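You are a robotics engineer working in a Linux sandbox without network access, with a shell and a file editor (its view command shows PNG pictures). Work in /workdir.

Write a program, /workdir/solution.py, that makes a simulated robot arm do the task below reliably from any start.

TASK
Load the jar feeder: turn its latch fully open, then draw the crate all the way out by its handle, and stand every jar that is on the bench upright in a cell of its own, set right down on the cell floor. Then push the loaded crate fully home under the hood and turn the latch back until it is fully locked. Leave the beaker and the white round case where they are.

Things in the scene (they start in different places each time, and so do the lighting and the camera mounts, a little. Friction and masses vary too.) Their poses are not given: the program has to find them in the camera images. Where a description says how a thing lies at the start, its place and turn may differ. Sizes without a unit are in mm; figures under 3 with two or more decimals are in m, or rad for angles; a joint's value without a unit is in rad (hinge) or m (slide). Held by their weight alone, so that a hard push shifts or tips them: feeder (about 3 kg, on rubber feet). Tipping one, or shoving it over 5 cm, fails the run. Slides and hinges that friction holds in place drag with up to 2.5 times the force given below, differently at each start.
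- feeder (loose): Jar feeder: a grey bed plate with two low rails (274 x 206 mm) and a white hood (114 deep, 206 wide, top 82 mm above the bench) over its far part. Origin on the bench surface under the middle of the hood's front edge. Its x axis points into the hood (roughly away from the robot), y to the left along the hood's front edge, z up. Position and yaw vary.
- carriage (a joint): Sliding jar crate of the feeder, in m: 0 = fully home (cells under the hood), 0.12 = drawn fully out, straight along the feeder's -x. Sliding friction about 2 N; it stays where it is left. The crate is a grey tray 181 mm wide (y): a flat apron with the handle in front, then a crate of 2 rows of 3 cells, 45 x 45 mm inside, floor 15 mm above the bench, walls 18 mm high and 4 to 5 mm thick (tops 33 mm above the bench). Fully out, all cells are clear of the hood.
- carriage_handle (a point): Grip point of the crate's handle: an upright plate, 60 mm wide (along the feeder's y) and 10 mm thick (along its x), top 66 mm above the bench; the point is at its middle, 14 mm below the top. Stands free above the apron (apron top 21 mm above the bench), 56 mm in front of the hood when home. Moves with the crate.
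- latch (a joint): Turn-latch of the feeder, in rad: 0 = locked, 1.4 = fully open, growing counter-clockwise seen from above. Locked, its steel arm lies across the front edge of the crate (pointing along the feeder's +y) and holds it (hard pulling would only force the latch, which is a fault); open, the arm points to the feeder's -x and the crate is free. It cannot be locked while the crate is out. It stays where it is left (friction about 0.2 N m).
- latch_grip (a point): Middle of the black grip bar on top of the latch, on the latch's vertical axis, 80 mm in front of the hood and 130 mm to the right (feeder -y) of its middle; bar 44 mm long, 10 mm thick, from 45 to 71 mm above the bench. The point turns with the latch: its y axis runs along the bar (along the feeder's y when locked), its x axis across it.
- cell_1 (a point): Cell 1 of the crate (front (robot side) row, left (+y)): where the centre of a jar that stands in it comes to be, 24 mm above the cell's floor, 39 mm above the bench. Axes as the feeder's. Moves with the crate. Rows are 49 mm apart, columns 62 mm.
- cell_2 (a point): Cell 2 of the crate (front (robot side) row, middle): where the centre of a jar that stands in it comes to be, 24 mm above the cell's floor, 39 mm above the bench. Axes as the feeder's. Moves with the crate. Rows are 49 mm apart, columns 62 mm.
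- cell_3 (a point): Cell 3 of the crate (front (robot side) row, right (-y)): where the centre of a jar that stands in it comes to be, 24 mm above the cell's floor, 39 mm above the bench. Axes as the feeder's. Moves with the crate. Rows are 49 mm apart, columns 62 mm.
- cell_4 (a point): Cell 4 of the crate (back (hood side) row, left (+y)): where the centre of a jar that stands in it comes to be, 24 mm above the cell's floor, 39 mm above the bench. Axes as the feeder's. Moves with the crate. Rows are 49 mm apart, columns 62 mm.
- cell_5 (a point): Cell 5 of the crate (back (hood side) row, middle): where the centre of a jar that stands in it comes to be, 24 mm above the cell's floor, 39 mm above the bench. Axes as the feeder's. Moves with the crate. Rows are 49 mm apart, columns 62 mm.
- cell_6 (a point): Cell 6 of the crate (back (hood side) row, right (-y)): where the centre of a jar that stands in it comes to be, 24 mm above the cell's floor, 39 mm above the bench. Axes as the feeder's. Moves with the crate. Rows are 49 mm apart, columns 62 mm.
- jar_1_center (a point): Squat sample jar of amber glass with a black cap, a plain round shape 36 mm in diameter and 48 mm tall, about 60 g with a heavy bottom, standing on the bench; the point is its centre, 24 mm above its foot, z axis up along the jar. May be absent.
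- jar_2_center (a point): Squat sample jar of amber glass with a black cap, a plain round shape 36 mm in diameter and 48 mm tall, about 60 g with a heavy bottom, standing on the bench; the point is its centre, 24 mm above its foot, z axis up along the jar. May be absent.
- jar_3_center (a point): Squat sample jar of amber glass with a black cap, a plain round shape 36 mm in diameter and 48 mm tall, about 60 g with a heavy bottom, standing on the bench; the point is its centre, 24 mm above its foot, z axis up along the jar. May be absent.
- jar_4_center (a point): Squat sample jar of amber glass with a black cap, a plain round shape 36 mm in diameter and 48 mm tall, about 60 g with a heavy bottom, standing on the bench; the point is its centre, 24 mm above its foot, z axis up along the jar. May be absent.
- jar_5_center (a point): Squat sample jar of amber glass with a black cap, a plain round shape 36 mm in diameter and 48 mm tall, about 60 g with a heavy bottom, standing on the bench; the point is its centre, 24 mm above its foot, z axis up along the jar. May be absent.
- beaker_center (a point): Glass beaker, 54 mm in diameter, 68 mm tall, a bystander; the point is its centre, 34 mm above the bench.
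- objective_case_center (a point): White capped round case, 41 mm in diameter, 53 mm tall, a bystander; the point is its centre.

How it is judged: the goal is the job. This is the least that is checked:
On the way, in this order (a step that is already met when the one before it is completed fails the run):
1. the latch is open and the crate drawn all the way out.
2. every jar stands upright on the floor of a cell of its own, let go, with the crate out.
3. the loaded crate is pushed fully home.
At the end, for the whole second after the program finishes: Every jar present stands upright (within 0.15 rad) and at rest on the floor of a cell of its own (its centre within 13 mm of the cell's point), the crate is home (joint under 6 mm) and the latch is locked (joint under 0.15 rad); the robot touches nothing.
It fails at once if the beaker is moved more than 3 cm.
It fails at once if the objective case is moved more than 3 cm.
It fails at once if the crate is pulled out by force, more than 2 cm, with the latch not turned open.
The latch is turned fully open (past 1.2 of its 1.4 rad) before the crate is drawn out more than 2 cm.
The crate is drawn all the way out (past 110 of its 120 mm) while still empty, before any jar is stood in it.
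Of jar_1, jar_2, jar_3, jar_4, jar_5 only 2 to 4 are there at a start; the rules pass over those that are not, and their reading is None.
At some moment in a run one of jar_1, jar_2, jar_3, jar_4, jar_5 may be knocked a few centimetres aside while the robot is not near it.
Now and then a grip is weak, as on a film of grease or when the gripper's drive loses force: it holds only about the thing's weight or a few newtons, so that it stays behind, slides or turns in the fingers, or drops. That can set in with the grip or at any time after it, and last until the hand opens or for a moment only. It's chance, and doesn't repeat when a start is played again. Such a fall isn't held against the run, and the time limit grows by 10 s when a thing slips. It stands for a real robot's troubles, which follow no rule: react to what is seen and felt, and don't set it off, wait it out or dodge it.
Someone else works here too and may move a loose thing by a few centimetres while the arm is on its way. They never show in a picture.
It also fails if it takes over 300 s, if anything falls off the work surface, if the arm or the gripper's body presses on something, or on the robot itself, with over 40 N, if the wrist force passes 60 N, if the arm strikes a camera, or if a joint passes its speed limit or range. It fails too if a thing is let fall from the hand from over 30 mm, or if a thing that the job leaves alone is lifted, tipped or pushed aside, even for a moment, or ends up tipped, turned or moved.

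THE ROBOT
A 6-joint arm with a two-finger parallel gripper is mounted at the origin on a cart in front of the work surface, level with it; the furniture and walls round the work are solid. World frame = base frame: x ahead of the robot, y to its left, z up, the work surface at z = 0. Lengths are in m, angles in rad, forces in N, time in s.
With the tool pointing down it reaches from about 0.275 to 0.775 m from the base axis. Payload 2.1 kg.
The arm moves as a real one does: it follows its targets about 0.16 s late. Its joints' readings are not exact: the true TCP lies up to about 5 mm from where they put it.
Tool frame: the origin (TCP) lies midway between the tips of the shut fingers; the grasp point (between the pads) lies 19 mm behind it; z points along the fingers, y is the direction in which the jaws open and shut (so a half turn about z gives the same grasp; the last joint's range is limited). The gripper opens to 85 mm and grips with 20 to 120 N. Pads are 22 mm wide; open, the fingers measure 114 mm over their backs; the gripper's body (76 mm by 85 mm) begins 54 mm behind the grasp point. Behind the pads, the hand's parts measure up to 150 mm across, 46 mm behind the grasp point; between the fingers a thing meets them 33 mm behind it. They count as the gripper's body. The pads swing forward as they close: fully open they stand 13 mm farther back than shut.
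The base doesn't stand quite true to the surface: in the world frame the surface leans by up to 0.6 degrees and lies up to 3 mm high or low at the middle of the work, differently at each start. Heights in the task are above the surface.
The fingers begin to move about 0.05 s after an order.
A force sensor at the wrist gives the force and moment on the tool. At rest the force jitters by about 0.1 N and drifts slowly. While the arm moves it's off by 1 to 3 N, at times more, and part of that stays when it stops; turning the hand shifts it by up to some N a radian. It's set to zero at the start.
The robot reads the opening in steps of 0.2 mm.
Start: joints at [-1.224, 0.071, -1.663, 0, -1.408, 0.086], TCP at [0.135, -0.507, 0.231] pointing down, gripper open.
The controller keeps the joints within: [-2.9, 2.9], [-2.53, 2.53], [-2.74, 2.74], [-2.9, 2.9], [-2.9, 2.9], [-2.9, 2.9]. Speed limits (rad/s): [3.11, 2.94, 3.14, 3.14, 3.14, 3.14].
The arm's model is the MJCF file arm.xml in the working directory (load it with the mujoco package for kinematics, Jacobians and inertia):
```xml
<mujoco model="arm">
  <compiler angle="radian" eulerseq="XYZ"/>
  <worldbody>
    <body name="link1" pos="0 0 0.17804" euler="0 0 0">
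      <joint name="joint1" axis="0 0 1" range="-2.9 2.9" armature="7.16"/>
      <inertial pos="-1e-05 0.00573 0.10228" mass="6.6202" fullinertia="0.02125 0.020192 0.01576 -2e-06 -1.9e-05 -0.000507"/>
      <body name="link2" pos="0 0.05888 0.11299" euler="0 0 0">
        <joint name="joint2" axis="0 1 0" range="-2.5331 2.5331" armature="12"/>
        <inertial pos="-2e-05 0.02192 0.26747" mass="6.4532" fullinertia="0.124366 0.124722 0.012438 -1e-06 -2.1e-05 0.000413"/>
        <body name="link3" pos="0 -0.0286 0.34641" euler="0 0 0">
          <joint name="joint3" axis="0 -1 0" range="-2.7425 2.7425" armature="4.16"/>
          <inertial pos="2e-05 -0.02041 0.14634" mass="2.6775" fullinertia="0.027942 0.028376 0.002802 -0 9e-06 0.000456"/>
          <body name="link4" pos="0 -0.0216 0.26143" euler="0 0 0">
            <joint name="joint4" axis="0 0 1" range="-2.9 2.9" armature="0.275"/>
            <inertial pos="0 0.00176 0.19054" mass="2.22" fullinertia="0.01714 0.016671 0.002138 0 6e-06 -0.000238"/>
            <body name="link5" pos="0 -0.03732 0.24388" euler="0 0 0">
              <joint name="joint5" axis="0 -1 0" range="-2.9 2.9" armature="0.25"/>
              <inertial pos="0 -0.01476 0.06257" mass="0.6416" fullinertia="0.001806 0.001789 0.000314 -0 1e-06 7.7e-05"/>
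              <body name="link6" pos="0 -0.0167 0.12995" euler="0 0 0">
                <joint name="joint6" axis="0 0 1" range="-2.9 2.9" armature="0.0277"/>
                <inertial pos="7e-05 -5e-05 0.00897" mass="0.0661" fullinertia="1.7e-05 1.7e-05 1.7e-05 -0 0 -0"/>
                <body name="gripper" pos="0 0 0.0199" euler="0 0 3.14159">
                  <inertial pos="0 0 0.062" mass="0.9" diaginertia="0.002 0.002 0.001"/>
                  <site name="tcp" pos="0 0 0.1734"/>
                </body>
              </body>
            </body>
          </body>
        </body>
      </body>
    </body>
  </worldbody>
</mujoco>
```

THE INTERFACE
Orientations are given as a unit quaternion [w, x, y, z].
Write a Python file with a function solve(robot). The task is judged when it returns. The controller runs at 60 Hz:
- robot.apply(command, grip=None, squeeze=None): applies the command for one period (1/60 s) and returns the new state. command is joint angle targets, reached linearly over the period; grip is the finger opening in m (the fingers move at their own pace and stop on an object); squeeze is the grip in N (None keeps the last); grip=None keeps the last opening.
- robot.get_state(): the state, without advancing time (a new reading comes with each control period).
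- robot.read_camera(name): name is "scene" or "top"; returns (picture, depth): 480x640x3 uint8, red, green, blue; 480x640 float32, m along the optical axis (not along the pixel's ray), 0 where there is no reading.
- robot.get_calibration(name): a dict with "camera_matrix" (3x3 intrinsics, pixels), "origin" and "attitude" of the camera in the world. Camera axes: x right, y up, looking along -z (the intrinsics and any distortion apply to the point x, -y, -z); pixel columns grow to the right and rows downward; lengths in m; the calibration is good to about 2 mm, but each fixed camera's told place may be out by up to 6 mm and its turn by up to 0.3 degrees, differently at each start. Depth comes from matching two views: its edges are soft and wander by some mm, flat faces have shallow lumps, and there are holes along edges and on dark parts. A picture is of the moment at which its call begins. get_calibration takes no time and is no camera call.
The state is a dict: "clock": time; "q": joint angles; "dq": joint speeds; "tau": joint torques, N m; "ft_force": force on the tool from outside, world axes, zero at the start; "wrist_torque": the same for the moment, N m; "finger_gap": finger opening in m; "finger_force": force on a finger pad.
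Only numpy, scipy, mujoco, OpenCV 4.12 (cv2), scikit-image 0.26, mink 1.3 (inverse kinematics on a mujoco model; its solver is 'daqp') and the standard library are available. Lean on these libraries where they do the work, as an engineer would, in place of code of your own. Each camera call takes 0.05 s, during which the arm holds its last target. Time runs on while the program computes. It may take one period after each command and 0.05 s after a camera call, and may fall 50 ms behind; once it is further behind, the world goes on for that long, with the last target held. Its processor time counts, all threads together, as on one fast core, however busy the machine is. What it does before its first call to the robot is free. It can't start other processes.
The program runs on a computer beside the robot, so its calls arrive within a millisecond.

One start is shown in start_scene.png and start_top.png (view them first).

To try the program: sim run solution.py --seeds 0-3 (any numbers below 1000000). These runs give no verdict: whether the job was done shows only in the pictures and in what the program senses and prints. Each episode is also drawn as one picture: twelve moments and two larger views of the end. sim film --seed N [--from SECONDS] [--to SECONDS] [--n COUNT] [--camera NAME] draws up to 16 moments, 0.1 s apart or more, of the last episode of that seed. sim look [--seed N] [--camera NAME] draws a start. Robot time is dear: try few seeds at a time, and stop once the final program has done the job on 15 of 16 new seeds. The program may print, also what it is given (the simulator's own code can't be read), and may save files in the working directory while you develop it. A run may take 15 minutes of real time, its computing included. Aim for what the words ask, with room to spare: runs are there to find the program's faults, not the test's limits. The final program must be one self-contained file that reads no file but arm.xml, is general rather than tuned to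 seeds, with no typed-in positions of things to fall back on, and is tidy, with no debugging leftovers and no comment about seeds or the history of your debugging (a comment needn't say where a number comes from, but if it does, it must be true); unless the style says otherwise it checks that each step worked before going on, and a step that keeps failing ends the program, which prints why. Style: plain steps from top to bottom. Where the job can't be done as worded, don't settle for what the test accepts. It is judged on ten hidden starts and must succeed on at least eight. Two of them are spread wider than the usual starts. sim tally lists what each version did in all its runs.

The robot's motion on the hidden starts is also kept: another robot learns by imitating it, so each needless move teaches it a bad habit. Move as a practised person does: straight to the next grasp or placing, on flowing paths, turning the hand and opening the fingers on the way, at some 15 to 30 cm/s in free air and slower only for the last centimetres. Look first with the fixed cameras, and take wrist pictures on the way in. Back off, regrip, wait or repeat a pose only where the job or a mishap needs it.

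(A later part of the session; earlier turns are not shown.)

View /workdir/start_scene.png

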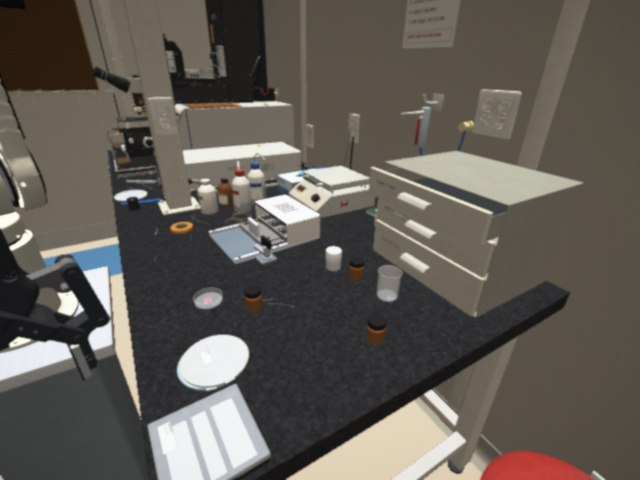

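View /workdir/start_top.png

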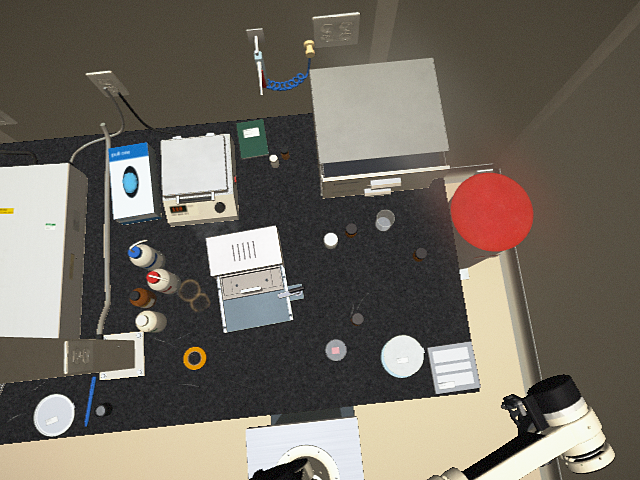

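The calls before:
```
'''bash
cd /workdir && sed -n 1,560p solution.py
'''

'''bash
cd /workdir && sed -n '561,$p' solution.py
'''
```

```text
"""Load the jar feeder: open the latch, draw the crate out, stand every jar in a cell,
push the crate home and lock the latch.

Positions are in the bench frame: the world frame, levelled so that the bench top is z = 0.
The cameras find things in that frame, and pinching the latch and the handle tells how far
the arm's own readings are out from it.
"""
from collections import deque
from dataclasses import dataclass
from itertools import chain, product

import cv2
import mink
import mujoco
import numpy as np
from scipy import ndimage
from scipy.optimize import least_squares
from scipy.spatial import KDTree
from scipy.spatial.distance import cdist
from scipy.spatial.transform import Rotation
from scipy.special import expit

DT = 1 / 60
UP = np.array([0.0, 0.0, 1.0])
CIRCLE = np.array([(np.cos(angle), np.sin(angle)) for angle in np.arange(64) * np.pi / 32])
TRIES = 4

# The feeder, in its own frame.
HOOD_DEPTH, HOOD_WIDTH, HOOD_TOP = 0.114, 0.206, 0.082
LATCH_GRIP = np.array([-0.080, -0.130, 0.054])      # where the fingertips go
HANDLE_GRIP = np.array([-0.056, 0.0, 0.046])        # likewise, with the crate home
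LATCH_TOP, HANDLE_TOP, BAR = 0.071, 0.066, 0.010
LOCKED, OPEN = 0.0, 1.4
HOME, OUT = 0.0, 0.120
FLOOR, WALL_TOP = 0.015, 0.033
FRONT_ROW, BACK_ROW = 0.0275 - OUT, 0.0765 - OUT
# Middle of each cell's floor with the crate out, in the order of filling. The outer columns
# come first, which leaves the fingers the most room.
CELLS = {3: (FRONT_ROW, -0.062, FLOOR), 6: (BACK_ROW, -0.062, FLOOR),
         1: (FRONT_ROW, 0.062, FLOOR), 4: (BACK_ROW, 0.062, FLOOR),
         2: (FRONT_ROW, 0.0, FLOOR), 5: (BACK_ROW, 0.0, FLOOR)}
# Edges that each camera sees, in mm: two ends and a direction towards the brighter side.
HOOD_EDGES = [((0, -95, 82), (0, 95, 82), (1, 0, 0)),
              ((114, -95, 82), (114, 95, 82), (-1, 0, 0)),
              ((8, 103, 82), (106, 103, 82), (0, -1, 0))]
EDGES = {"top": HOOD_EDGES + [((-150, 103, 8), (-20, 103, 8), (0, -1, 0)),
                              ((-150, -103, 8), (-110, -103, 8), (0, 1, 0))],
         "scene": HOOD_EDGES + [((114, -103, 10), (114, -103, 75), (-1, 0, 0)),
                                ((0, -103, 25), (0, -103, 75), (1, 0, 0)),
                                ((-40, -103, 4), (106, -103, 4), (0, 0, 1)),
                                ((-155, -103, 4), (-115, -103, 4), (0, 0, 1)),
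                                ((-150, 103, 17.7), (-80, 103, 17.7), (0, -1, 0))]}
GLOW = {"top": 0.0, "scene": 0.2}                   # pixels by which bright faces look too big

# Jars.
JAR_RADIUS, JAR_HEIGHT, AMBER_HEIGHT = 0.018, 0.048, 0.0365
JAR_GRIP = 0.027                                    # fingertips above the foot
LID = np.c_[np.vstack([0.005 * CIRCLE[::16], 0.010 * CIRCLE[::8]]), np.full(12, JAR_HEIGHT)]
LID_FAULTS = {"top": 0.3, "scene": 0.6}             # share of these lid points that may look wrong
DARK = 130                                          # grey level below which a cap shows, even in glare

# Motion.
SPEED, ACCELERATION, TURN_RATE = 0.28, 0.9, 1.9
STIFFNESS = 25000.0                                 # N/m, of the hand on a pinched bar


class Stop(Exception):
    """The job cannot go on; the message says why."""


def unit(vector):
    return vector / np.linalg.norm(vector)


def flat(vector):
    return vector * [1, 1, 0]


def smoothstep(share):
    share = np.clip(share, 0, 1)
    return share * share * (3 - 2 * share)


def yawed(angle):
    return Rotation.from_rotvec(angle * UP)


def to_bench(feeder, points):
    """Feeder-frame points in the bench frame; `feeder` is its x, y and yaw."""
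    return np.asarray(points) @ yawed(feeder[2]).as_matrix().T + flat(feeder)


def to_feeder(feeder, points):
    return (points - flat(feeder)) @ yawed(feeder[2]).as_matrix()


def box(xs, ys, zs):
    return np.array(list(product(xs, ys, zs)))


# ---------------------------------------------------------------------------- cameras

class Camera:
    """A fixed camera, its pose corrected so that the bench it sees is z = 0."""

    def __init__(self, robot, name):
        self.robot, self.name = robot, name
        calibration = robot.get_calibration(name)
        self.matrix = np.array(calibration["camera_matrix"])
        self.origin = np.array(calibration["origin"])
        attitude = Rotation.from_quat(calibration["attitude"], scalar_first=True)
        self.axes = attitude.as_matrix() * [1, -1, -1]
        rows, columns = np.mgrid[:480, :640]
        self.rays = np.dstack([columns, rows, np.ones_like(rows)]) @ np.linalg.inv(self.matrix).T
        self.first = self.look()
        self.level()

    def look(self):
        return View(self, *self.robot.read_camera(self.name))

    def level(self):
        """Fit the bench plane within the arm's reach, and note the colour of the light on it."""
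        sparse = np.s_[::4, ::4]
        points = self.first.points(sparse)
        near = in_reach(points) & (abs(points[..., 2]) < 0.02)
        points, colours = points[near], self.first.picture[sparse][near]
        terms = np.c_[points[:, :2], np.ones(len(points))]
        on = np.ones(len(points), bool)
        for band in (0.010, 0.006, 0.005, 0.004):
            self.plane = np.linalg.lstsq(terms[on], points[on, 2], rcond=None)[0]
            on = abs(terms @ self.plane - points[:, 2]) < band
        light = np.median(colours[on], axis=0)
        self.white_balance = (light.mean() / light).astype(np.float32)
        self.move(plane_tilt(self.plane).inv(), -self.plane[2] * UP)
        left, top, width, height = cv2.boundingRect(self.project(points[on]).astype(np.float32))
        self.work_area = np.s_[max(top - 25, 0):top + height + 10, max(left - 10, 0):left + width + 10]

    def move(self, rotation, shift):
        self.axes = rotation.as_matrix() @ self.axes
        self.origin = rotation.apply(self.origin) + shift

    def align(self, seen, agreed):
        """Shift the camera so that the feeder it saw at `seen` lies at `agreed`."""
        turn = yawed(agreed[2] - seen[2])
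        self.move(turn, flat(agreed) - turn.apply(flat(seen)))

    def distance(self, points):
        """Distance along the optical axis."""
        return (points - self.origin) @ self.axes[:, 2]

    def project(self, points):
        local = (points - self.origin) @ self.axes @ self.matrix.T
        return local[..., :2] / local[..., 2:]


class View:
    """One picture with its depth."""

    def __init__(self, camera, picture, depth):
        self.camera, self.picture, self.depth = camera, picture, depth
        self.grey = cv2.cvtColor(picture, cv2.COLOR_RGB2GRAY).astype(np.float32)

    def points(self, where=np.s_[:, :]):
        """Bench-frame points of the chosen pixels; those without depth fall on the camera."""
        local = self.camera.rays[where] * self.depth[where][..., None]
        return local @ self.camera.axes.T + self.camera.origin

    def work_points(self, mask):
        """Points of the work area's pixels that are picked by the mask and lie within reach."""
        area = self.camera.work_area
        rows, columns = np.nonzero(mask)
        points = self.points((rows + area[0].start, columns + area[1].start))
        return points[in_reach(points)]

    def amber(self, where):
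        """How amber the pixels are under this light, and which of them clearly are."""
        red, green, blue = np.moveaxis(self.picture[where] * self.camera.white_balance, -1, 0)
        strength = np.minimum(red - green, 3 * (green - blue))
        return strength, strength > 0.12 * self.grey[where] + 5

    def sample(self, points):
        """How far past each point the camera sees (negative if it is hidden, 0 without depth), and its pixel."""
        columns, rows = np.clip(self.camera.project(points).round().astype(int), 0, [639, 479]).T
        depth = self.depth[rows, columns]
        return np.where(depth > 0, depth - self.camera.distance(points), 0), (rows, columns)

    def window(self, centre, radius):
        """The pixels that show everything within `radius` of a point."""
        column, row = self.camera.project(centre)
        half = radius * self.camera.matrix[0, 0] / self.camera.distance(centre)
        top, bottom = np.clip([row - half, row + half + 1], 0, 480).astype(int)
        left, right = np.clip([column - half, column + half + 1], 0, 640).astype(int)
        return np.s_[top:bottom, left:right]


def plane_tilt(plane):
    return Rotation.from_rotvec([plane[1], -plane[0], 0])


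def in_reach(points, limit=0.82):
    """Which points lie in front of the robot and within the arm's reach."""
    return (points[..., 0] > 0.22) & (np.hypot(points[..., 0], points[..., 1]) < limit)


# ---------------------------------------------------------------------------- finding the feeder

def find_hood(views):
    """Rough pose of the feeder, from the bright level rectangle at the height of its hood."""
    cell = 0.004
    plan = np.zeros((250, 500), np.uint8)
    for view in views:
        points = view.points()
        on = (abs(points[..., 2] - HOOD_TOP) < 0.009) & in_reach(points, 0.9) & (view.grey > 120)
        rows, columns = ((points[on, :2] + [0, 1]) / cell).astype(int).T
        plan[rows, columns] = 1
    plan = ndimage.binary_opening(ndimage.binary_closing(plan, np.ones((2, 2))), np.ones((5, 5)))
    labels, count = ndimage.label(plan)
    poses = []
    for label in range(1, count + 1):
        patch = (np.argwhere(labels == label) + 0.5) * cell - [0, 1]
        (x, y), (depth, width), angle = cv2.minAreaRect(patch.astype(np.float32))
        if depth > width:
            depth, width, angle = width, depth, angle + 90
        yaw = np.radians((angle + 90) % 180 - 90)
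        pose = [x - HOOD_DEPTH / 2 * np.cos(yaw), y - HOOD_DEPTH / 2 * np.sin(yaw), yaw]
        poses.append((abs(depth - HOOD_DEPTH) + abs(width - HOOD_WIDTH), pose))
    if not poses or min(poses)[0] > 0.06:
        return None
    return np.array(min(poses)[1])


def match_edges(view, feeder, span):
    """Find the feeder's edges within `span` pixels of where the pose puts them.

    Returns a function that gives, for any pose, the misfit in pixels at each point found,
    and the number of points that are in plain view.
    """
    camera = view.camera
    samples = [(point, end - start, bright) for start, end, bright in np.array(EDGES[camera.name]) / 1000
               for point in np.linspace(start, end, int(np.linalg.norm(end - start) / 0.005))]
    points, along, bright = np.array(samples).transpose(1, 0, 2)
    pixels = camera.project(to_bench(feeder, points))
    normals = (camera.project(to_bench(feeder, points + 0.01 * along)) - pixels)[:, ::-1] * [1, -1]
    side = ((camera.project(to_bench(feeder, points + bright)) - pixels) * normals).sum(1)
    normals *= (np.sign(side) / np.linalg.norm(normals, axis=1))[:, None]

    steps = np.arange(-span - 1, span + 1.01, 0.25)
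    across = pixels[:, None] + steps[:, None] * normals[:, None]
    profiles = ndimage.map_coordinates(view.grey, [across[..., 1], across[..., 0]], order=1)
    rise, steps = profiles[:, 8:] - profiles[:, :-8], steps[4:-4]
    peak = rise.max(1, keepdims=True)
    weights = np.maximum(rise - peak / 2, 0) * (abs(steps - steps[rise.argmax(1), None]) < 1.6)
    offsets = (weights * steps).sum(1) / (weights.sum(1) + 1e-9) + GLOW[camera.name]

    # A point is hidden if something stands well in front of it.
    hidden = view.sample(to_bench(feeder, points))[0] < -0.06
    found = (peak[:, 0] > 15) & ~hidden
    points, normals = points[found], normals[found]
    targets = pixels[found] + offsets[found, None] * normals
    return lambda pose: ((camera.project(to_bench(pose, points)) - targets) * normals).sum(1), (~hidden).sum()


def fit_feeder(views, feeder, spans=(7, 4, 2.5, 2)):
    """Refine the feeder's pose on its edges. Returns it and the share of the edges that agree."""
    for span in spans:
        misfits, in_view = zip(*(match_edges(view, feeder, span) for view in views))
        if sum(len(misfit(feeder)) for misfit in misfits) < 30:
            return feeder, 0.0
        fit = least_squares(lambda pose: np.concatenate([misfit(pose) for misfit in misfits]),
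                            feeder, loss="cauchy", f_scale=span / 6, max_nfev=12)
        feeder = fit.x
    return feeder, (abs(fit.fun) < 0.7).sum() / sum(in_view)


# ---------------------------------------------------------------------------- finding jars

@dataclass
class Jar:
    foot: np.ndarray
    axis: np.ndarray

    @property
    def centre(self):
        return self.foot + self.axis * JAR_HEIGHT / 2

    def rims(self, *heights):
        """Points round the jar at these heights above its foot."""
        x, y, z = self.axis
        tipped = np.eye(3)[:2] - np.outer([x, y], [x, y, 1 + z]) / (1 + z + 1e-12)
        ring = JAR_RADIUS * CIRCLE[::2] @ tipped
        return np.vstack([self.foot + height * self.axis + ring for height in heights])


class Patch:
    """The part of a view round a jar, to compare with the amber that a jar would show there."""

    def __init__(self, view, centre, covers=()):
        self.camera = view.camera
        window = view.window(centre, 0.045)
        rows, columns = np.mgrid[window]
        self.extents = (CIRCLE @ [columns.ravel(), rows.ravel()]).astype(np.float32)
        amber, is_amber = view.amber(window)
        # Leave out what stands in front of the jar, and the amber of its neighbours.
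        depth = view.depth[window]
        use = (depth == 0) | (depth > self.camera.distance(centre) - 0.045)
        inner = ndimage.binary_erosion(is_amber, border_value=1) & (depth > 0)
        own = np.linalg.norm(view.points(window) - centre, axis=2) < 0.038
        if inner.any():
            use &= own[tuple(ndimage.distance_transform_edt(~inner, return_indices=True)[1])]
        use, amber, is_amber = use.ravel(), amber.ravel(), is_amber.ravel()
        for cover in covers:
            use &= self.outside(cover) > 1
        self.area = (is_amber & use).sum()
        full = np.percentile(amber[is_amber & use], 50) if self.area else np.inf
        self.extents, self.amber = np.compress(use, self.extents, axis=1), np.clip(amber[use] / full, 0, 1)

    def outside(self, points):
        """Distance of each pixel from the outline of the points' convex hull, negative inside."""
        return (self.extents - (CIRCLE @ self.camera.project(points).T).max(1, keepdims=True)).max(0)

    def misfit(self, jar):
        shown = expit(-self.outside(jar.rims(0, AMBER_HEIGHT)) / 0.5)
        if (self.camera.origin - jar.centre) @ jar.axis > 0:
            shown *= expit(self.outside(jar.rims(AMBER_HEIGHT, JAR_HEIGHT)) / 0.5)
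        return shown - self.amber


def fit_jar(patch, jar, freedoms):
    """Slide a jar along the given directions until it matches the amber. None if it does not."""
    if patch.area < 12:
        return None
    fit = least_squares(lambda shift: patch.misfit(Jar(jar.foot + shift @ freedoms / 1000, jar.axis)),
                        np.zeros(len(freedoms)), x_scale=3.0, ftol=1e-3, max_nfev=12)
    if fit.fun @ fit.fun > 0.3 * patch.area:
        return None
    return Jar(jar.foot + fit.x @ freedoms / 1000, jar.axis)


def amber_points(view):
    """Points on low amber things, away from their blurred outlines."""
    is_amber = view.amber(view.camera.work_area)[1]
    points = view.work_points(cv2.erode(is_amber.astype(np.uint8), np.ones((3, 3), np.uint8)))
    return points[(points[:, 2] > -0.01) & (points[:, 2] < 0.12)]


def clumps(points):
    """Split points into clumps the size of a jar, the densest first."""
    while len(points) >= 12:
        seeds = points[::len(points) // 100 + 1]
        seed = seeds[(cdist(seeds, points) < 0.02).sum(1).argmax()]
        distance = np.linalg.norm(points - seed, axis=1)
        if (distance < 0.028).sum() < 12:
            break
        yield points[distance < 0.028]
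        points = points[distance > 0.036]


def top_height(view, foot):
    """Height of what the view shows on top of a jar standing at `foot`; None if that is hidden."""
    points = view.points(view.window(foot + JAR_HEIGHT * UP, 0.02)).reshape(-1, 3)
    heights = points[(np.linalg.norm(flat(points - foot), axis=1) < 0.011) & (points[:, 2] < 0.088), 2]
    return np.median(heights) if len(heights) >= 6 else None


def peak_height(view, foot):
    """Height of the higher parts of whatever the view shows in the footprint of a jar at `foot`."""
    points = view.points(view.window(foot + JAR_HEIGHT * UP, 0.05)).reshape(-1, 3)
    heights = points[(np.linalg.norm(flat(points - foot), axis=1) < 0.015) & (points[:, 2] < 0.5), 2]
    return np.percentile(heights, 80) if heights.size else 0.0


def lid_faults(view, foot):
    """Share of the middle of an upright jar's lid on which the view shows amber, or nothing, instead."""
    beyond, pixels = view.sample(foot + LID)
    return np.mean((beyond > -0.04) & (view.amber(pixels)[1] | (beyond > 0.025)))


def jars_by_amber(view):
    """The jars standing on the bench, found by their amber sides."""
    for clump in clumps(amber_points(view)):
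        if not 0.021 < np.percentile(clump[:, 2], 90) < 0.040:
            continue
        face = flat(np.median(clump, axis=0))
        guess = Jar(face + 0.017 * unit(flat(face - view.camera.origin)), UP)
        jar = fit_jar(Patch(view, guess.centre), guess, np.eye(3)[:2])
        if jar and np.linalg.norm(jar.foot - guess.foot) < 0.010:
            top = top_height(view, jar.foot)
            if top is not None and abs(top - JAR_HEIGHT) < 0.006:
                yield jar


def jars_by_lid(view):
    """The jars standing on the bench, found less exactly as dark discs that stand free at their height."""
    camera, area = view.camera, view.camera.work_area
    heights = camera.rays[area] @ camera.axes[2] * view.depth[area] + camera.origin[2]
    for lid in clumps(view.work_points((abs(heights - JAR_HEIGHT) < 0.007) & (view.grey[area] < DARK))):
        spread = np.sqrt(abs(np.linalg.eigvalsh(np.cov(lid[:, :2].T))))
        if spread[0] < 0.0045 or spread[1] > 0.0115:
            continue
        foot = flat(np.percentile(lid, [5, 95], axis=0).mean(0))
        window = view.window(foot + JAR_HEIGHT * UP, 0.04)
        near, grey = view.points(window), view.grey[window]
        radius = np.linalg.norm(flat(near - foot), axis=2)
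        middle, ring = radius < 0.011, (radius > 0.027) & (radius < 0.04)
        if (middle.sum() >= 12 and (near[ring, 2] > 0.025).sum() < 0.3 * middle.sum()
                and abs(np.median(near[middle, 2]) - JAR_HEIGHT) < 0.006 and np.median(grey[middle]) < DARK):
            yield Jar(foot, UP)


def cap_misfit(view, jar):
    """Share of the visible cap on which the view fails to show something dark at the right distance."""
    points = jar.rims(AMBER_HEIGHT + 0.004, JAR_HEIGHT - 0.003)
    outward = np.cross(np.cross(jar.axis, points - jar.foot), jar.axis) / JAR_RADIUS
    facing = outward @ unit(view.camera.origin - jar.centre) > 0.4
    points = np.vstack([points[facing], jar.foot + JAR_HEIGHT * jar.axis]) if facing.any() else points
    beyond, pixels = view.sample(points)
    return np.mean((beyond > 0.014) | (view.grey[pixels] > DARK) | view.amber(pixels)[1])


def locate_fallen(views, clump):
    """Pose of the jar that a clump of amber belongs to, however it lies."""
    start = np.median(clump, axis=0) - 0.008 * UP
    patches = [patch for view in views if (patch := Patch(view, start)).area >= 12]

    def posed(pose):
        heading, lean = pose[3:] / 30
        axis = yawed(heading).apply([np.sin(lean), 0, np.cos(lean)])
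        return Jar(start + pose[:3] / 1000 - axis * AMBER_HEIGHT / 2, axis)

    def misfit(pose):
        jar = posed(pose)
        along = (clump - jar.foot) @ jar.axis
        aside = np.linalg.norm(np.cross(clump - jar.foot, jar.axis), axis=1)
        off_surface = np.maximum(aside - JAR_RADIUS, abs(along - JAR_HEIGHT / 2) - JAR_HEIGHT / 2)
        below_bench = min(jar.rims(0, JAR_HEIGHT)[:, 2].min(), 0)
        return np.concatenate([patch.misfit(jar) for patch in patches] + [40 * off_surface, [1000 * below_bench]])

    options = []
    for heading, lean in product(np.arange(6) * np.pi / 3, (0.6, np.pi / 2)):
        fit = least_squares(misfit, [0, 0, 0, 30 * heading, 30 * lean], x_scale=3.0, ftol=3e-3, max_nfev=20)
        jar = posed(fit.x)
        options.append((fit.fun @ fit.fun / len(clump) + 0.3 * sum(cap_misfit(view, jar) for view in views), jar))
    return min(options, key=lambda option: option[0])[1]


# ---------------------------------------------------------------------------- the hand

def pointing_down(yaw, place):
    """Tool orientation with the fingers down and the jaws opening along `yaw`.

    Of the two that do, it is the one that leaves the last joint in its range over `place`.
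    """
    yaw = yaw - np.pi / 2
    wrist = yaw - np.arctan2(place[1], place[0])
    if abs(wrist) > 2.6:
        yaw -= np.sign(wrist) * np.pi
    return yawed(yaw) * Rotation.from_rotvec([np.pi, 0, 0])


def line(start, end):
    return np.linspace(start, end, int(np.linalg.norm(end - start) / 0.001) + 2)


def arch(start, end, clear):
    """A path straight up, over at more than the height `clear`, and straight down."""
    top = clear + min(0.02, 0.001 + 0.2 * np.linalg.norm(flat(end - start)))
    corners = [flat(start) + max(top, start[2]) * UP, flat(end) + top * UP]
    across = corners[1] - corners[0]
    bend = across * min(0.5, 0.07 / (np.linalg.norm(across) + 1e-9))
    rise = flat(start) + max(2 * clear - top, start[2]) * UP
    fall = flat(end) + max(2 * clear - top, end[2]) * UP
    t = np.linspace(0, 1, 80)[:, None]
    bezier = np.hstack([(1 - t) ** 2, 2 * t * (1 - t), t ** 2])
    return np.vstack([line(start, rise), bezier @ [rise, corners[0], corners[0] + bend],
                      line(corners[0] + bend, corners[1] - bend),
                      bezier @ [corners[1] - bend, corners[1], fall], line(fall, end)])


def resample(path):
    """The path at even steps, and the distance along it at each."""
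    distance = np.r_[0, np.cumsum(np.linalg.norm(np.diff(path, axis=0), axis=1))]
    even = np.linspace(0, max(distance[-1], 1e-5), int(distance[-1] / 0.0005) + 4)
    return np.column_stack([np.interp(even, distance, column) for column in path.T]), even


def timetable(distance, limits, acceleration):
    """When each point of a path is reached, from rest to rest, within the speed limits."""
    squares = np.r_[0, limits[1:-1] ** 2, 0]
    gain = 2 * acceleration * distance
    squares = np.minimum(np.minimum.accumulate(squares - gain) + gain,
                         np.minimum.accumulate((squares + gain)[::-1])[::-1] - gain)
    speeds = np.sqrt(np.maximum(squares, 0))
    return np.r_[0, np.cumsum(2 * np.diff(distance) / (speeds[1:] + speeds[:-1]))]


class Hand:
    """The gripper, steered in the bench frame. `target` and `turn` are its commanded pose."""

    def __init__(self, robot, model, plane):
        self.robot = robot
        self.tilt, self.shift = plane_tilt(plane), plane[2] * UP
        self.commanded, self.measured = mink.Configuration(model), mink.Configuration(model)
        self.task = mink.FrameTask("tcp", "site", position_cost=1.0, orientation_cost=0.3)
        self.limits = [mink.ConfigurationLimit(model),
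                       mink.VelocityLimit(model, {f"joint{n}": 2.5 for n in range(1, 7)})]
        self.sense(robot.get_state())
        self.commanded.update(self.state["q"])
        self.target, self.turn = self.start = self.position, self.rotation
        self.force = self.torque = np.zeros(3)
        self.upward_forces = deque([0.0], maxlen=20)

    def sense(self, state):
        self.state, self.gap = state, state["finger_gap"]
        self.measured.update(state["q"])
        pose = self.measured.get_transform_frame_to_world("tcp", "site")
        self.position = self.tilt.apply(pose.translation() - self.shift, inverse=True)
        self.rotation = self.tilt.inv() * Rotation.from_matrix(pose.rotation().as_matrix())

    def step(self, target=None, turn=None, grip=None, squeeze=None):
        """One control period."""
        self.target = self.target if target is None else target
        self.turn = self.turn if turn is None else turn
        self.task.set_target(mink.SE3.from_rotation_and_translation(
            mink.SO3.from_matrix((self.tilt * self.turn).as_matrix()), self.tilt.apply(self.target) + self.shift))
        for _ in range(2):
            speeds = mink.solve_ik(self.commanded, [self.task], DT, "daqp", 1e-5, limits=self.limits)
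            self.commanded.integrate_inplace(speeds, DT)
        if np.abs(self.task.compute_error(self.commanded) * [1, 1, 1, 0.05, 0.05, 0.05]).max() > 0.01:
            raise Stop("the arm cannot follow its path")
        self.sense(self.robot.apply(self.commanded.q.copy(), grip, squeeze))
        self.force = (self.force + self.state["ft_force"]) / 2
        self.torque = (self.torque + self.state["wrist_torque"]) / 2
        self.upward_forces.append(self.state["ft_force"][2])

    @property
    def jaws(self):
        """The direction in which the jaws open."""
        return self.turn.apply([0, 1, 0])

    def recalibrate(self, seen, felt, direction):
        """Correct the arm's readings along a direction: the point `seen` was felt at `felt`."""
        error = (felt - seen) @ direction * direction
        self.shift = self.shift + self.tilt.apply(error)
        self.target, self.position = self.target - error, self.position - error

    def settle(self, within):
        """Let the arm catch up with its target."""
        for _ in range(30):
            if np.linalg.norm(self.position - self.target) < within:
                return
            self.step()

    def halt(self):
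        """Stop where the hand is, rather than where it was heading."""
        self.step(self.position, self.rotation)

    def landed(self, limit=3.0):
        """Whether the hand, on its way down, has just been pushed up by more than `limit`."""
        descending = self.position[2] - self.target[2] > 0.0015
        return descending and self.upward_forces[-1] - np.median(self.upward_forces) > limit
```

```text

    def bumped(self):
        """Whether the hand has come down on something, in which case it recoils."""
        if not self.landed(6.0):
            return False
        self.step(self.position + 0.012 * UP, self.rotation)
        self.wait(0.2)
        return True

    def wait(self, seconds):
        for _ in range(round(seconds / DT)):
            self.step()

    def close(self, squeeze):
        """Shut the fingers until they have stopped."""
        gaps = []
        while len(gaps) < 9 or (gaps[-5] - gaps[-1] > 0.0003 and len(gaps) < 90):
            self.step(grip=0.0, squeeze=squeeze)
            gaps.append(self.gap)

    def open(self, opening):
        """Open the fingers, and return as soon as they have let go."""
        free = min(opening - 0.002, self.gap + 0.008)
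        for _ in range(60):
            self.step(grip=opening)
            if self.gap > free:
                return

    def travel(self, goal, turn, clear, opening=None, landing=(), glance=None, glance_at=np.inf, watch=None):
        """Arch over to `goal`, turning the hand and setting the fingers while above `clear`.

        `landing` lists speed limits by distance to go. glance() is called once, as the hand comes down
        past `clear` and `glance_at`, and returns the goal as now seen; a small change is taken up on
        the way. Returns False if the goal has moved further or is gone, or as soon as watch() is true.
        """
        path, distance = resample(arch(self.target, goal, clear))
        first, last = np.flatnonzero(path[:, 2] >= clear)[[0, -1]]
        start, swing = self.turn, (self.turn.inv() * turn).as_rotvec()
        turned = smoothstep((distance - distance[first]) / (distance[last] - distance[first] + 1e-6))
        bending = np.linalg.norm(np.gradient(np.gradient(path, distance, axis=0), distance, axis=0), axis=1)
        limits = np.minimum(SPEED, np.sqrt(ACCELERATION / (ndimage.uniform_filter1d(bending, 21) + 1e-6)))
        limits = np.minimum(limits, TURN_RATE / (np.linalg.norm(swing) * np.gradient(turned, distance) + 1e-6))
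        for to_go, speed in landing:
            limits = np.where(distance[-1] - distance < to_go, np.minimum(limits, speed), limits)
        times = timetable(distance, limits, ACCELERATION)

        glance_time = times[np.flatnonzero(path[:, 2] >= min(clear, glance_at))[-1]]
        change, time = np.zeros(3), 0.0
        while time < times[-1]:
            time += DT
            if glance and time >= glance_time:
                seen, glance = glance(), None
                if seen is None or np.linalg.norm(flat(seen - goal)) > 0.008:
                    return False
                change = seen - goal
            point = np.array([np.interp(time, times, column) for column in path.T])
            blend = smoothstep((time - glance_time) / np.clip(times[-1] - glance_time, DT, 0.25))
            self.step(point + blend * change, start * Rotation.from_rotvec(np.interp(time, times, turned) * swing),
                      grip=opening if time >= times[first] else None)
            if watch and watch():
                return False
        return True

    def glide(self, goal, speed, watch=None, turn=None):
        """Go straight to `goal`, turning on the way if asked. Returns False as soon as watch() is true."""
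        path, distance = resample(line(self.target, goal))
        times = timetable(distance, np.full(len(path), speed), ACCELERATION)
        start = self.turn
        swing = np.zeros(3) if turn is None else (start.inv() * turn).as_rotvec()
        times *= max(1, 1.5 * np.linalg.norm(swing) / times[-1])
        for time in np.arange(DT, times[-1] + DT, DT):
            self.step(np.array([np.interp(time, times, column) for column in path.T]),
                      start * Rotation.from_rotvec(smoothstep(time / times[-1]) * swing))
            if watch and watch():
                return False
        return True


def distance_from_line(points, start, end):
    """Horizontal distance of the points from the stretch between two places."""
    way = flat(end - start)
    share = np.clip(flat(points - start) @ way / (way @ way + 1e-9), 0, 1)
    return np.linalg.norm(flat(points - start) - share[:, None] * way, axis=1)


def hand_clearance(points, tip, yaw, opening):
    """Least sideways distance from the points to a downward hand with its fingertips at `tip`."""
    local = to_feeder(np.array([tip[0], tip[1], yaw]), points)
    least = np.inf
    # Height above the tips at which each part begins, and its half sizes along and across the jaws.
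    for begins, *half in ((-0.004, opening / 2 + 0.015, 0.012), (0.026, opening / 2 + 0.030, 0.020),
                          (0.040, 0.075, 0.020), (0.062, 0.075, 0.040)):
        beyond = abs(local[local[:, 2] > tip[2] + begins, :2]) - half
        gaps = np.linalg.norm(np.maximum(beyond, 0), axis=1) + np.minimum(beyond.max(1, initial=-1), 0)
        least = min(least, gaps.min(initial=np.inf))
    return least


# ---------------------------------------------------------------------------- what is known of the bench

class Bench:
    """Where the feeder, the jars and everything else stand, as last seen."""

    def __init__(self, robot):
        self.top, self.scene = self.cameras = Camera(robot, "top"), Camera(robot, "scene")
        views = [camera.first for camera in self.cameras]
        rough = find_hood(views)
        if rough is None:
            raise Stop("the feeder's hood is not to be seen")
        poses, agreement = zip(*(fit_feeder([view], rough) for view in views))
        if min(agreement) < 0.5:
            raise Stop("the feeder's edges are not to be seen")
        self.feeder = np.mean(poses, axis=0)
        for camera, pose in zip(self.cameras, poses):
            camera.align(pose, self.feeder)
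        # The cameras tell the bench's lean well, but its height hardly better than the robot's mounting does.
        self.plane = (self.top.plane + self.scene.plane) / 2
        self.plane[2] -= 0.6 * self.plane @ [self.feeder[0], self.feeder[1], 1]
        self.latch, self.crate = LOCKED, HOME
        self.filled, self.used = set(), set()

        self.jars, self.count = list(jars_by_lid(self.top.first)), 0
        self.survey(self.scene.first)
        self.count = len(self.jars)
        if not self.jars:
            raise Stop("no jar is to be seen")
        self.other_amber = self.off_jars(np.vstack([amber_points(view) for view in views]), 0.07)

        # The rest is clutter, save the parked hand. Thin, glassy things look lower than they are.
        points = self.top.first.points(np.s_[::2, ::2]).reshape(-1, 3)
        parked = (points[:, 0] < 0.28) & (points[:, 2] > 0.12)
        points = points[in_reach(points, 0.95) & (points[:, 2] > 0.022) & (points[:, 2] < 0.4) & ~parked]
        self.clutter = self.off_jars(points[~self.on_feeder(points, 0.012)], 0.03)
        self.clutter[:, 2] += np.minimum(0.5 * self.clutter[:, 2], 0.022)

    def off_jars(self, points, margin):
        """The points that are not within `margin` of a jar, on the bench or in a cell."""
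        feet = [jar.foot for jar in self.jars] + [self.at(CELLS[cell]) for cell in self.filled]
        return points[KDTree(np.reshape(feet, (-1, 3))[:, :2]).query(points[:, :2])[0] > margin]

    def on_feeder(self, points, margin=0.0):
        """Which points lie over the feeder, its crate or its latch."""
        x, y, _ = to_feeder(self.feeder, points).T
        front = min(-0.160, HANDLE_GRIP[0] - 0.010 - self.crate)
        bed = (x > front - margin) & (x < HOOD_DEPTH + margin) & (abs(y) < HOOD_WIDTH / 2 + margin)
        return bed | (np.hypot(x - LATCH_GRIP[0], y - LATCH_GRIP[1]) < 0.025 + margin)

    def at(self, points):
        """Points of the feeder in the bench frame."""
        return to_bench(self.feeder, points)

    def handle(self, crate):
        return self.at(HANDLE_GRIP - [crate, 0, 0])

    def obstacles(self, but=None):
        """Points on top of everything that the hand must keep clear of."""
        latch = np.vstack([box([0], np.linspace(-0.022, 0.022, 5), [LATCH_TOP]),
                           box([0], np.linspace(0.03, 0.06, 4), [WALL_TOP])])
        parts = [box(np.linspace(0, HOOD_DEPTH, 8), np.linspace(-0.5, 0.5, 14) * HOOD_WIDTH, [HOOD_TOP]),
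                 box([HANDLE_GRIP[0] - self.crate], np.linspace(-0.03, 0.03, 5), [HANDLE_TOP]),
                 yawed(self.latch).apply(latch) + flat(LATCH_GRIP),
                 box(np.linspace(0, 0.1, 6) - self.crate, np.linspace(-0.09, 0.09, 10), [WALL_TOP])]
        parts += [Jar(np.array(CELLS[cell]), UP).rims(JAR_HEIGHT) + [OUT - self.crate, 0, 0] for cell in self.filled]
        jars = [jar.rims(0, JAR_HEIGHT) for jar in self.jars if jar is not but]
        if self.stray is not None:
            jars.append(self.stray + 0.01 * UP)
        return np.vstack([self.at(np.vstack(parts)), self.clutter, *jars])

    def clear_height(self, start, end, hanging=0.0):
        """Fingertip height that clears everything between two places, with a load `hanging` below."""
        points = self.obstacles()
        aside = distance_from_line(points, start, end)
        return 0.012 + max(points[aside < 0.03, 2].max(initial=JAR_HEIGHT) + hanging,
                           points[aside < 0.055, 2].max(initial=0),
                           points[aside < 0.085, 2].max(initial=0) - 0.03)

    def look(self):
        """Bring everything up to date with both cameras; returns their views."""
        for _ in range(TRIES):
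            views = [self.scene.look(), self.top.look()]
            if self.track_feeder(views):
                for view in views:
                    self.check_cells(view)
                self.survey(views[0])
                return views
        raise Stop("the feeder is no longer to be seen")

    def glance(self):
        """Take one picture; if it shows the feeder to have been moved, look properly."""
        view = self.scene.look()
        pose, agreement = fit_feeder([view], self.feeder, (2.5,))
        if agreement < 0.7 or np.abs((pose - self.feeder) * [1, 1, 0.1]).max() > 0.003:
            self.look()
        return view

    def track_feeder(self, views):
        """Measure the feeder's pose afresh, searching outwards from where it was. Returns whether it is found."""
        best = fit_feeder(views, self.feeder, (3, 2))
        for shift in sorted(box(*[np.arange(-2, 3) * 0.025] * 2, [0]), key=np.linalg.norm):
            if best[1] > 0.75:
                break
            best = max(best, fit_feeder(views, self.feeder + shift), key=lambda fit: fit[1])
        if best[1] < 0.6:
            return False
        self.feeder = fit_feeder(views, best[0], (3, 2))[0]
        return True

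    def survey(self, scene):
        """Find the jars that stand on the bench.

        A jar known from before is kept as long as the scene camera cannot see through its lid.
        """
        known = [jar for jar in self.jars if np.median(scene.sample(jar.foot + LID)[0]) < 0.012]
        self.jars = []
        for jar in chain(jars_by_amber(scene), jars_by_lid(scene), known):
            taller_thing = peak_height(self.top.first, jar.foot) > JAR_HEIGHT + 0.014
            if not taller_thing and not self.on_feeder(jar.foot, 0.012) and len(self.off_jars(jar.foot[None], 0.03)):
                self.jars.append(jar)
        self.stray = self.stray_amber([scene]) if self.jar_is_lost() else None

    def check_cells(self, view):
        """Strike off the cells in which the view shows the jar gone, leaning or standing too high."""
        for cell in list(self.filled) if self.crate == OUT else []:
            floor = self.at(CELLS[cell])
            in_view = np.median(view.sample(floor + LID)[0]) > -0.04
            too_high = in_view and (top_height(view, floor) or 0) > FLOOR + JAR_HEIGHT + 0.010
            if too_high or lid_faults(view, floor) > LID_FAULTS[view.camera.name]:
                self.filled.remove(cell)

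    def stray_amber(self, views):
        """The densest clump of amber that is neither a known jar nor was there at the start, or None."""
        amber = self.off_jars(np.vstack([amber_points(view) for view in views]), 0.024)
        return next(clumps(amber[KDTree(self.other_amber).query(amber)[0] > 0.015]), None)

    def fill(self, cell):
        self.filled.add(cell)
        self.used.add(cell)

    def jar_is_lost(self):
        return len(self.jars) + len(self.filled) < self.count

    def cells_are_clear(self):
        """Whether it is sure that no lost jar lies on the feeder."""
        return not self.jar_is_lost() or (self.stray is not None and not self.on_feeder(self.stray, 0.02).any())

    def is_loaded(self):
        return not self.jars and not self.jar_is_lost()


# ---------------------------------------------------------------------------- latch and crate

def reach_bar(hand, bench, place, yaw, opening):
    """Bring the open fingers down astride a bar. place() and `yaw` go with the feeder."""
    def glance():
        bench.glance()
        return place()

    for _ in range(TRIES):
        goal = place()
        clear = max(bench.clear_height(hand.target, goal), HOOD_TOP + 0.010)
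        landing = [(HOOD_TOP + 0.004 - goal[2], 0.045)]
        if hand.travel(goal, pointing_down(bench.feeder[2] + yaw, goal), clear, opening, landing,
                       glance, LATCH_TOP + 0.006, hand.bumped):
            # It may have been moved even since the picture on the way down.
            bench.look()
            if np.linalg.norm(place() - hand.target) < 0.003:
                return
        print("The feeder is not where it was: aiming again.")
    raise Stop("the fingers cannot get round the bar")


def reach_handle(hand, bench):
    reach_bar(hand, bench, lambda: bench.handle(bench.crate), 0.0, 0.028)


def pinch(hand, squeeze):
    """Close on a fixed bar, giving way to whichever finger meets it first. Returns the force at rest."""
    hand.settle(0.003)
    jaws, opening, forces = hand.jaws, hand.gap, [hand.force]
    while opening > BAR - 0.002:
        opening -= 0.04 * DT
        hand.step(grip=opening, squeeze=20)
        rest = np.median(forces, axis=0)
        forces.append(hand.force)
        push = (hand.state["ft_force"] - rest) @ jaws
        if abs(push) > 2.0 and len(forces) > 6:
            slack = np.sign(push) * max(hand.gap - BAR - 0.0005, 0) / 2 + push / STIFFNESS
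            hand.step(grip=hand.gap)
            hand.glide(hand.target + ((hand.position - hand.target) @ jaws + slack) * jaws, 0.05)
            hand.settle(0.0012)
            break
    hand.close(squeeze)
    if not 0.005 < hand.gap < 0.015:
        raise Stop(f"the fingers closed to {hand.gap * 1000:.0f} mm, not on the bar")
    return rest


def bar_middle(hand, rest):
    """Where the hand would be if the pinched bar did not push on it."""
    return hand.position + flat(hand.force - rest) / STIFFNESS


def twist(hand, rest, angle):
    """Turn the pinched latch by `angle` and on to its stop. Returns the angle turned.

    The hand may hold the bar off its axis. The forces tell by how much, and it swings round accordingly.
    """
    sign, start, first_turn = np.sign(angle), bar_middle(hand, rest), hand.turn
    along = hand.turn.apply([1, 0, 0])
    angles = np.linspace(0, abs(angle) + 0.05, 300)
    times = timetable(angles, np.where(angles < abs(angle) - 0.03, 1.3, 0.15), 3.5)
    evidence, weight, drags = 0.0, 0.03, []
    for time in np.arange(DT, times[-1] + 0.2, DT):
        turn = yawed(sign * np.interp(time, times, angles))
        hand.step(start + evidence / weight * (turn.apply(along) - along), turn * first_turn)
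        done = (hand.rotation * first_turn.inv()).as_rotvec()[2]
        swing = yawed(done).apply(along) - along
        evidence += (bar_middle(hand, rest) - start) @ swing
        weight += swing @ swing
        drag = -sign * hand.torque[2]
        if hand.gap > BAR + 0.004:
            break
        if abs(done) < abs(angle) - 0.06:
            drags.append(drag)
        elif drag > np.median(drags[-40:] or [0.5]) + 0.15:
            break
    hand.halt()
    return done


def turn_latch(hand, bench, goal):
    """Turn the latch to its stop at `goal`."""
    reach_bar(hand, bench, lambda: bench.at(LATCH_GRIP), bench.latch, 0.040 if goal == OPEN else 0.028)
    rest = pinch(hand, 50)
    hand.recalibrate(bench.at(LATCH_GRIP), bar_middle(hand, rest), hand.jaws)
    for _ in range(TRIES):
        bench.latch += twist(hand, rest, goal - bench.latch)
        # While the pads lie flat on the bar, it has turned as far as the hand.
        if hand.gap < BAR + 0.001 and abs(bench.latch - goal) < 0.07:
            break
        print("The latch slipped or stuck: gripping it again.")
        hand.open(0.028)
        hand.close(70)
    else:
        raise Stop("the latch will not turn all the way")
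    felt, bench.latch = bar_middle(hand, rest), goal
    hand.step(grip=0.028)
    bench.look()
    hand.recalibrate(bench.at(LATCH_GRIP), felt, hand.jaws)
    hand.open(0.028)


def stroke(hand, rest, way, length):
    """Slide the pinched handle `length` along `way` and on to its stop, yielding sideways.

    Returns whether the stop was felt.
    """
    start, aside, drags = hand.target, np.zeros(3), []
    distance = np.linspace(0, length + 0.005, 400)
    times = timetable(distance, np.where(distance < length - 0.002, 0.16, 0.009), 0.45)
    for time in np.arange(DT, times[-1] + 0.2, DT):
        force = hand.force - rest
        drag = -force @ way
        aside += 0.0005 * DT * (force + drag * way)
        hand.step(start + aside + np.interp(time, times, distance) * way)
        near_end = (hand.position - start) @ way > length - 0.006
        if not near_end:
            drags.append(drag)
        stopped = near_end and drag > np.median(drags[-40:] or [5]) + 3
        if stopped or drag > 12 or hand.gap > BAR + 0.005:
            hand.halt()
            return stopped
    return False


def slide_crate(hand, bench, goal):
    """With the fingers astride the handle, slide the crate to its stop at `goal`."""
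    rest = pinch(hand, 35)
    way, bench.crate = unit(bench.handle(goal) - bench.handle(bench.crate)), goal
    for _ in range(TRIES):
        stopped = stroke(hand, rest, way, max((bench.handle(goal) - hand.position) @ way, 0))
        felt, held = bar_middle(hand, rest), hand.gap < BAR + 0.001
        hand.step(grip=0.028)
        bench.look()
        if stopped and held and abs((felt - bench.handle(goal)) @ way) < 0.005:
            break
        print("The crate slipped or stuck: gripping it again.")
        hand.open(0.028)
        hand.close(60)
    else:
        raise Stop("the crate will not slide all the way")
    hand.recalibrate(bench.handle(goal), felt, way)
    hand.open(0.028)


# ---------------------------------------------------------------------------- jars

def plan_grasp(bench, jar):
    """Jaw direction and opening for a standing jar: as for setting it down, if there is room."""
    points = bench.obstacles(but=jar)
    points = points[np.linalg.norm(flat(points - jar.foot), axis=1) < 0.12]
    options = []
    for opening, offset in product((0.062, 0.050), np.radians(np.arange(-90, 90, 10))):
        yaw = bench.feeder[2] + np.pi / 2 + offset
        room = hand_clearance(points, jar.foot + JAR_GRIP * UP, yaw, opening)
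        options.append((min(room, 0.014) - 0.002 * abs(offset) + 0.3 * opening, yaw, opening))
    return max(options)[1:]


def pick_jar(hand, bench):
    """Grip the standing jar nearest the scene camera, which may hide others. Returns whether it holds one."""
    def nearest(place):
        return min(bench.jars, key=lambda jar: np.linalg.norm(jar.foot - place), default=None)

    def glance():
        nonlocal jar
        bench.survey(bench.scene.look())
        jar = nearest(jar.foot)
        return jar and jar.foot + JAR_GRIP * UP

    jar = nearest(bench.scene.origin)
    for _ in range(TRIES):
        goal = jar.foot + JAR_GRIP * UP
        yaw, opening = plan_grasp(bench, jar)
        if hand.travel(goal, pointing_down(yaw, goal), bench.clear_height(hand.target, goal), opening,
                       [(0.022, 0.08)], glance, JAR_HEIGHT + 0.014, hand.bumped):
            hand.settle(0.005)
            hand.step(grip=0.0, squeeze=25)
            bench.check_cells(bench.top.look())
            hand.close(25)
            bench.jars = [other for other in bench.jars if other is not jar]
            return holds_jar(hand)
        if jar is None:
            break
        print("The jar is not where it was: aiming again.")
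    return False


def holds_jar(hand):
    return abs(hand.gap - 2 * JAR_RADIUS) < 0.006


def jar_in_hand(view, tip, rotation):
    """Where the held jar's foot is, from the fingertips' pose at the time of the picture."""
    fingers = [tip + rotation.apply(box([-0.012, 0.012], [side * 0.017, side * 0.034], [-0.04, 0.002]))
               for side in (-1, 1)]
    for hanging in JAR_GRIP + np.array([0, 0.009, 0.018]):
        guess = Jar(tip - hanging * UP, UP)
        jar = fit_jar(Patch(view, guess.centre, fingers), guess, np.array([rotation.apply([1, 0, 0]), UP]))
        if jar:
            return jar.foot - tip
    return None


def free_cell(bench):
    """The next empty cell that the hand has room over."""
    for cell, floor in CELLS.items():
        tip = bench.at(floor) + JAR_GRIP * UP
        if cell not in bench.used and hand_clearance(bench.clutter, tip, bench.feeder[2] + np.pi / 2, 0.05) > 0.008:
            return cell
    raise Stop("no free cell can be reached")


def place_jar(hand, bench):
    """Stand the held jar on the floor of a free cell and let go. Returns False if it is lost on the way."""
    cell, foot = free_cell(bench), -JAR_GRIP * UP

    def hover():
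        return bench.at(CELLS[cell] + nudge) - foot + 0.004 * UP

    def glance():
        nonlocal foot
        tip, rotation = hand.position, hand.rotation
        seen = jar_in_hand(bench.glance(), tip, rotation)
        foot = foot if seen is None else seen
        return hover()

    def over_floor():
        return hand.position[2] + foot[2] - FLOOR

    def down():
        # In a weak grip the jar slides up the fingers and gives hardly any force.
        return hand.landed() or (arrived and over_floor() < -0.005)

    def watch():
        return down() or not holds_jar(hand)

    for nudge in np.array([(0, 0, 0), (0, 0, 0), (0, 1, 0), (0, -1, 0), (1, 0, 0), (-1, 0, 0)]) * 0.004:
        goal, arrived = hover(), False
        clear = max(bench.clear_height(hand.target, goal, -foot[2]), LATCH_TOP - foot[2])
        arrived = hand.travel(goal, pointing_down(bench.feeder[2] + np.pi / 2, goal), clear, None,
                              [(0.020, 0.06), (0.002, 0.02)], glance, LATCH_TOP - foot[2], watch)
        if arrived:
            hand.glide(hand.target - 0.020 * UP, 0.014, watch)
        if not holds_jar(hand):
            return False
        if down():
            hand.halt()
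            if over_floor() < (WALL_TOP - FLOOR) / 2:
                hand.step(grip=0.050)
                bench.fill(cell)
                bench.survey(bench.scene.look())
                hand.open(0.050)
                return True
        print("The jar is not over the cell: aiming again.")
    raise Stop(f"the jar will not go into cell {cell}")


def free_spot(bench, top_view):
    """A bare place on the bench with room beside it for the leaning hand, and the way the fingers then point."""
    points, obstacles = top_view.points(), bench.obstacles()
    bumps = ndimage.maximum_filter(abs(ndimage.median_filter(points[..., 2], 5)), 21)
    spots = flat(points[::6, ::6][bumps[::6, ::6] < 0.007])
    spots = spots[in_reach(spots, 0.62) & ~in_reach(spots, 0.42) & (abs(spots[:, 1]) < 0.6 * spots[:, 0])]
    options = []
    for spot in spots:
        left = np.cross(UP, unit(spot))
        room = distance_from_line(obstacles, spot, spot - 0.18 * left).min()
        options.append((min(room, 0.11), -np.linalg.norm(spot - flat(bench.feeder)), spot, left))
    if not options:
        raise Stop("there is no room to stand the fallen jar up")
    return max(options, key=lambda option: option[:2])[2:]


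def stand_up(hand, bench, jar, top_view):
    """Take a fallen jar from above and set it on the bench, near enough upright for its heavy bottom to right it."""
    spot, left = free_spot(bench, top_view)
    heading = np.arctan2(jar.axis[1], jar.axis[0])
    swing = (np.arctan2(left[1], left[0]) - heading + np.pi) % (2 * np.pi) - np.pi
    # This half turn of the grasp leaves the last joint room for the swing.
    yaw = np.arctan2(spot[1], spot[0]) + np.pi / 2 + np.copysign(np.pi / 2, swing) - swing
    grasp = jar.centre + 0.003 * flat(jar.axis) - 0.010 * UP
    if bench.on_feeder(grasp) and to_feeder(bench.feeder, grasp)[0] > -OUT - 0.02:
        grasp[2] = max(grasp[2], WALL_TOP + 0.004)
    obstacles = bench.obstacles()
    opening = max((0.064, 0.056, 0.048), key=lambda size: min(hand_clearance(obstacles, grasp, yaw, size), 0.004))
    turn = pointing_down(yaw, spot)
    clear = max(bench.clear_height(hand.target, grasp), jar.centre[2] + 0.045)
    if hand.travel(grasp, turn, clear, opening, landing=[(0.035, 0.02)], watch=hand.landed):
        hand.glide(grasp - 0.002 * UP, 0.01, hand.landed)
    hand.halt()
    hand.close(40)
    if not holds_jar(hand):
        return

    upright = yawed(swing) * turn
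    roll = np.clip(np.arccos(jar.axis[2]) - np.radians(20), 0, np.radians(68))
    leaning = Rotation.from_rotvec(roll * unit(spot)) * upright
    hanging = -(leaning * turn.inv()).apply(jar.rims(0, JAR_HEIGHT) - hand.position)[:, 2].min()
    above = spot + max(bench.clear_height(hand.target, spot, 0.03), 0.1) * UP

    def lost():
        return not holds_jar(hand)

    if (hand.travel(above, upright, above[2] - 0.001, watch=lost)
            and hand.glide(spot + (hanging + 0.015) * UP, 0.1, lost, leaning)):
        hand.settle(0.002)
        hand.glide(hand.target - 0.03 * UP, 0.014, hand.landed)
        hand.halt()
    hand.open(0.07)
    hand.wait(0.4)
    hand.glide(hand.target + 0.06 * UP, 0.15)
    hand.glide(flat(hand.target) + 0.13 * UP, 0.15, turn=upright)


def find_lost_jar(hand, bench):
    """With the arm out of the cameras' way, find the jar that is not accounted for, and stand it up if need be."""
    start, turn = hand.start
    hand.travel(start, turn, bench.clear_height(hand.target, start))
    hand.settle(0.003)
    views = bench.look()
    bench.jars += jars_by_lid(views[1])
    bench.survey(views[0])
    if not bench.jar_is_lost():
        return
    clump = bench.stray_amber(views)
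    if clump is None:
        raise Stop("a jar is nowhere to be seen")
    jar, bench.stray = locate_fallen(views, clump), None
    for cell, floor in CELLS.items():
        if jar.axis[2] > 0.9 and np.linalg.norm(jar.centre - bench.at(floor) - JAR_HEIGHT / 2 * UP) < 0.009:
            bench.fill(cell)
            return
    print("A jar has fallen over: standing it up.")
    stand_up(hand, bench, jar, views[1])


def look_again(hand, bench):
    """After a mishap, clear the fingers, let things come to rest and see how they stand."""
    hand.open(0.062)
    hand.glide(flat(hand.target) + max(hand.target[2], 0.09) * UP, SPEED)
    hand.wait(0.4)
    bench.look()


def load_jars(hand, bench):
    """Stand every jar in a cell of its own."""
    for _ in range(len(CELLS) + 2 * TRIES):
        if bench.is_loaded():
            return
        if not (bench.jars and bench.cells_are_clear()):
            find_lost_jar(hand, bench)
            look_again(hand, bench)
        elif not (pick_jar(hand, bench) and place_jar(hand, bench)):
            print("The jar is not in the hand: looking for it.")
            look_again(hand, bench)
    raise Stop("the jars keep getting away")


# ---------------------------------------------------------------------------- the job

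def solve(robot):
    cv2.setNumThreads(1)
    model = mujoco.MjModel.from_xml_path("arm.xml")
    try:
        bench = Bench(robot)
        hand = Hand(robot, model, bench.plane)

        turn_latch(hand, bench, OPEN)

        reach_handle(hand, bench)
        slide_crate(hand, bench, OUT)

        # The pictures taken at the handle show whether every jar stands in its cell.
        for _ in range(TRIES):
            load_jars(hand, bench)
            reach_handle(hand, bench)
            if bench.is_loaded():
                break
        else:
            raise Stop("the jars do not stay in their cells")
        slide_crate(hand, bench, HOME)

        turn_latch(hand, bench, LOCKED)

        # Lift the hand clear and let everything come to rest.
        hand.glide(hand.target + 0.06 * UP, SPEED)
        hand.wait(0.7)
        print(f"Done: jars in cells {sorted(bench.filled)}, crate home, latch locked.")
    except Stop as reason:
        print(f"Stopped: {reason}.")
```

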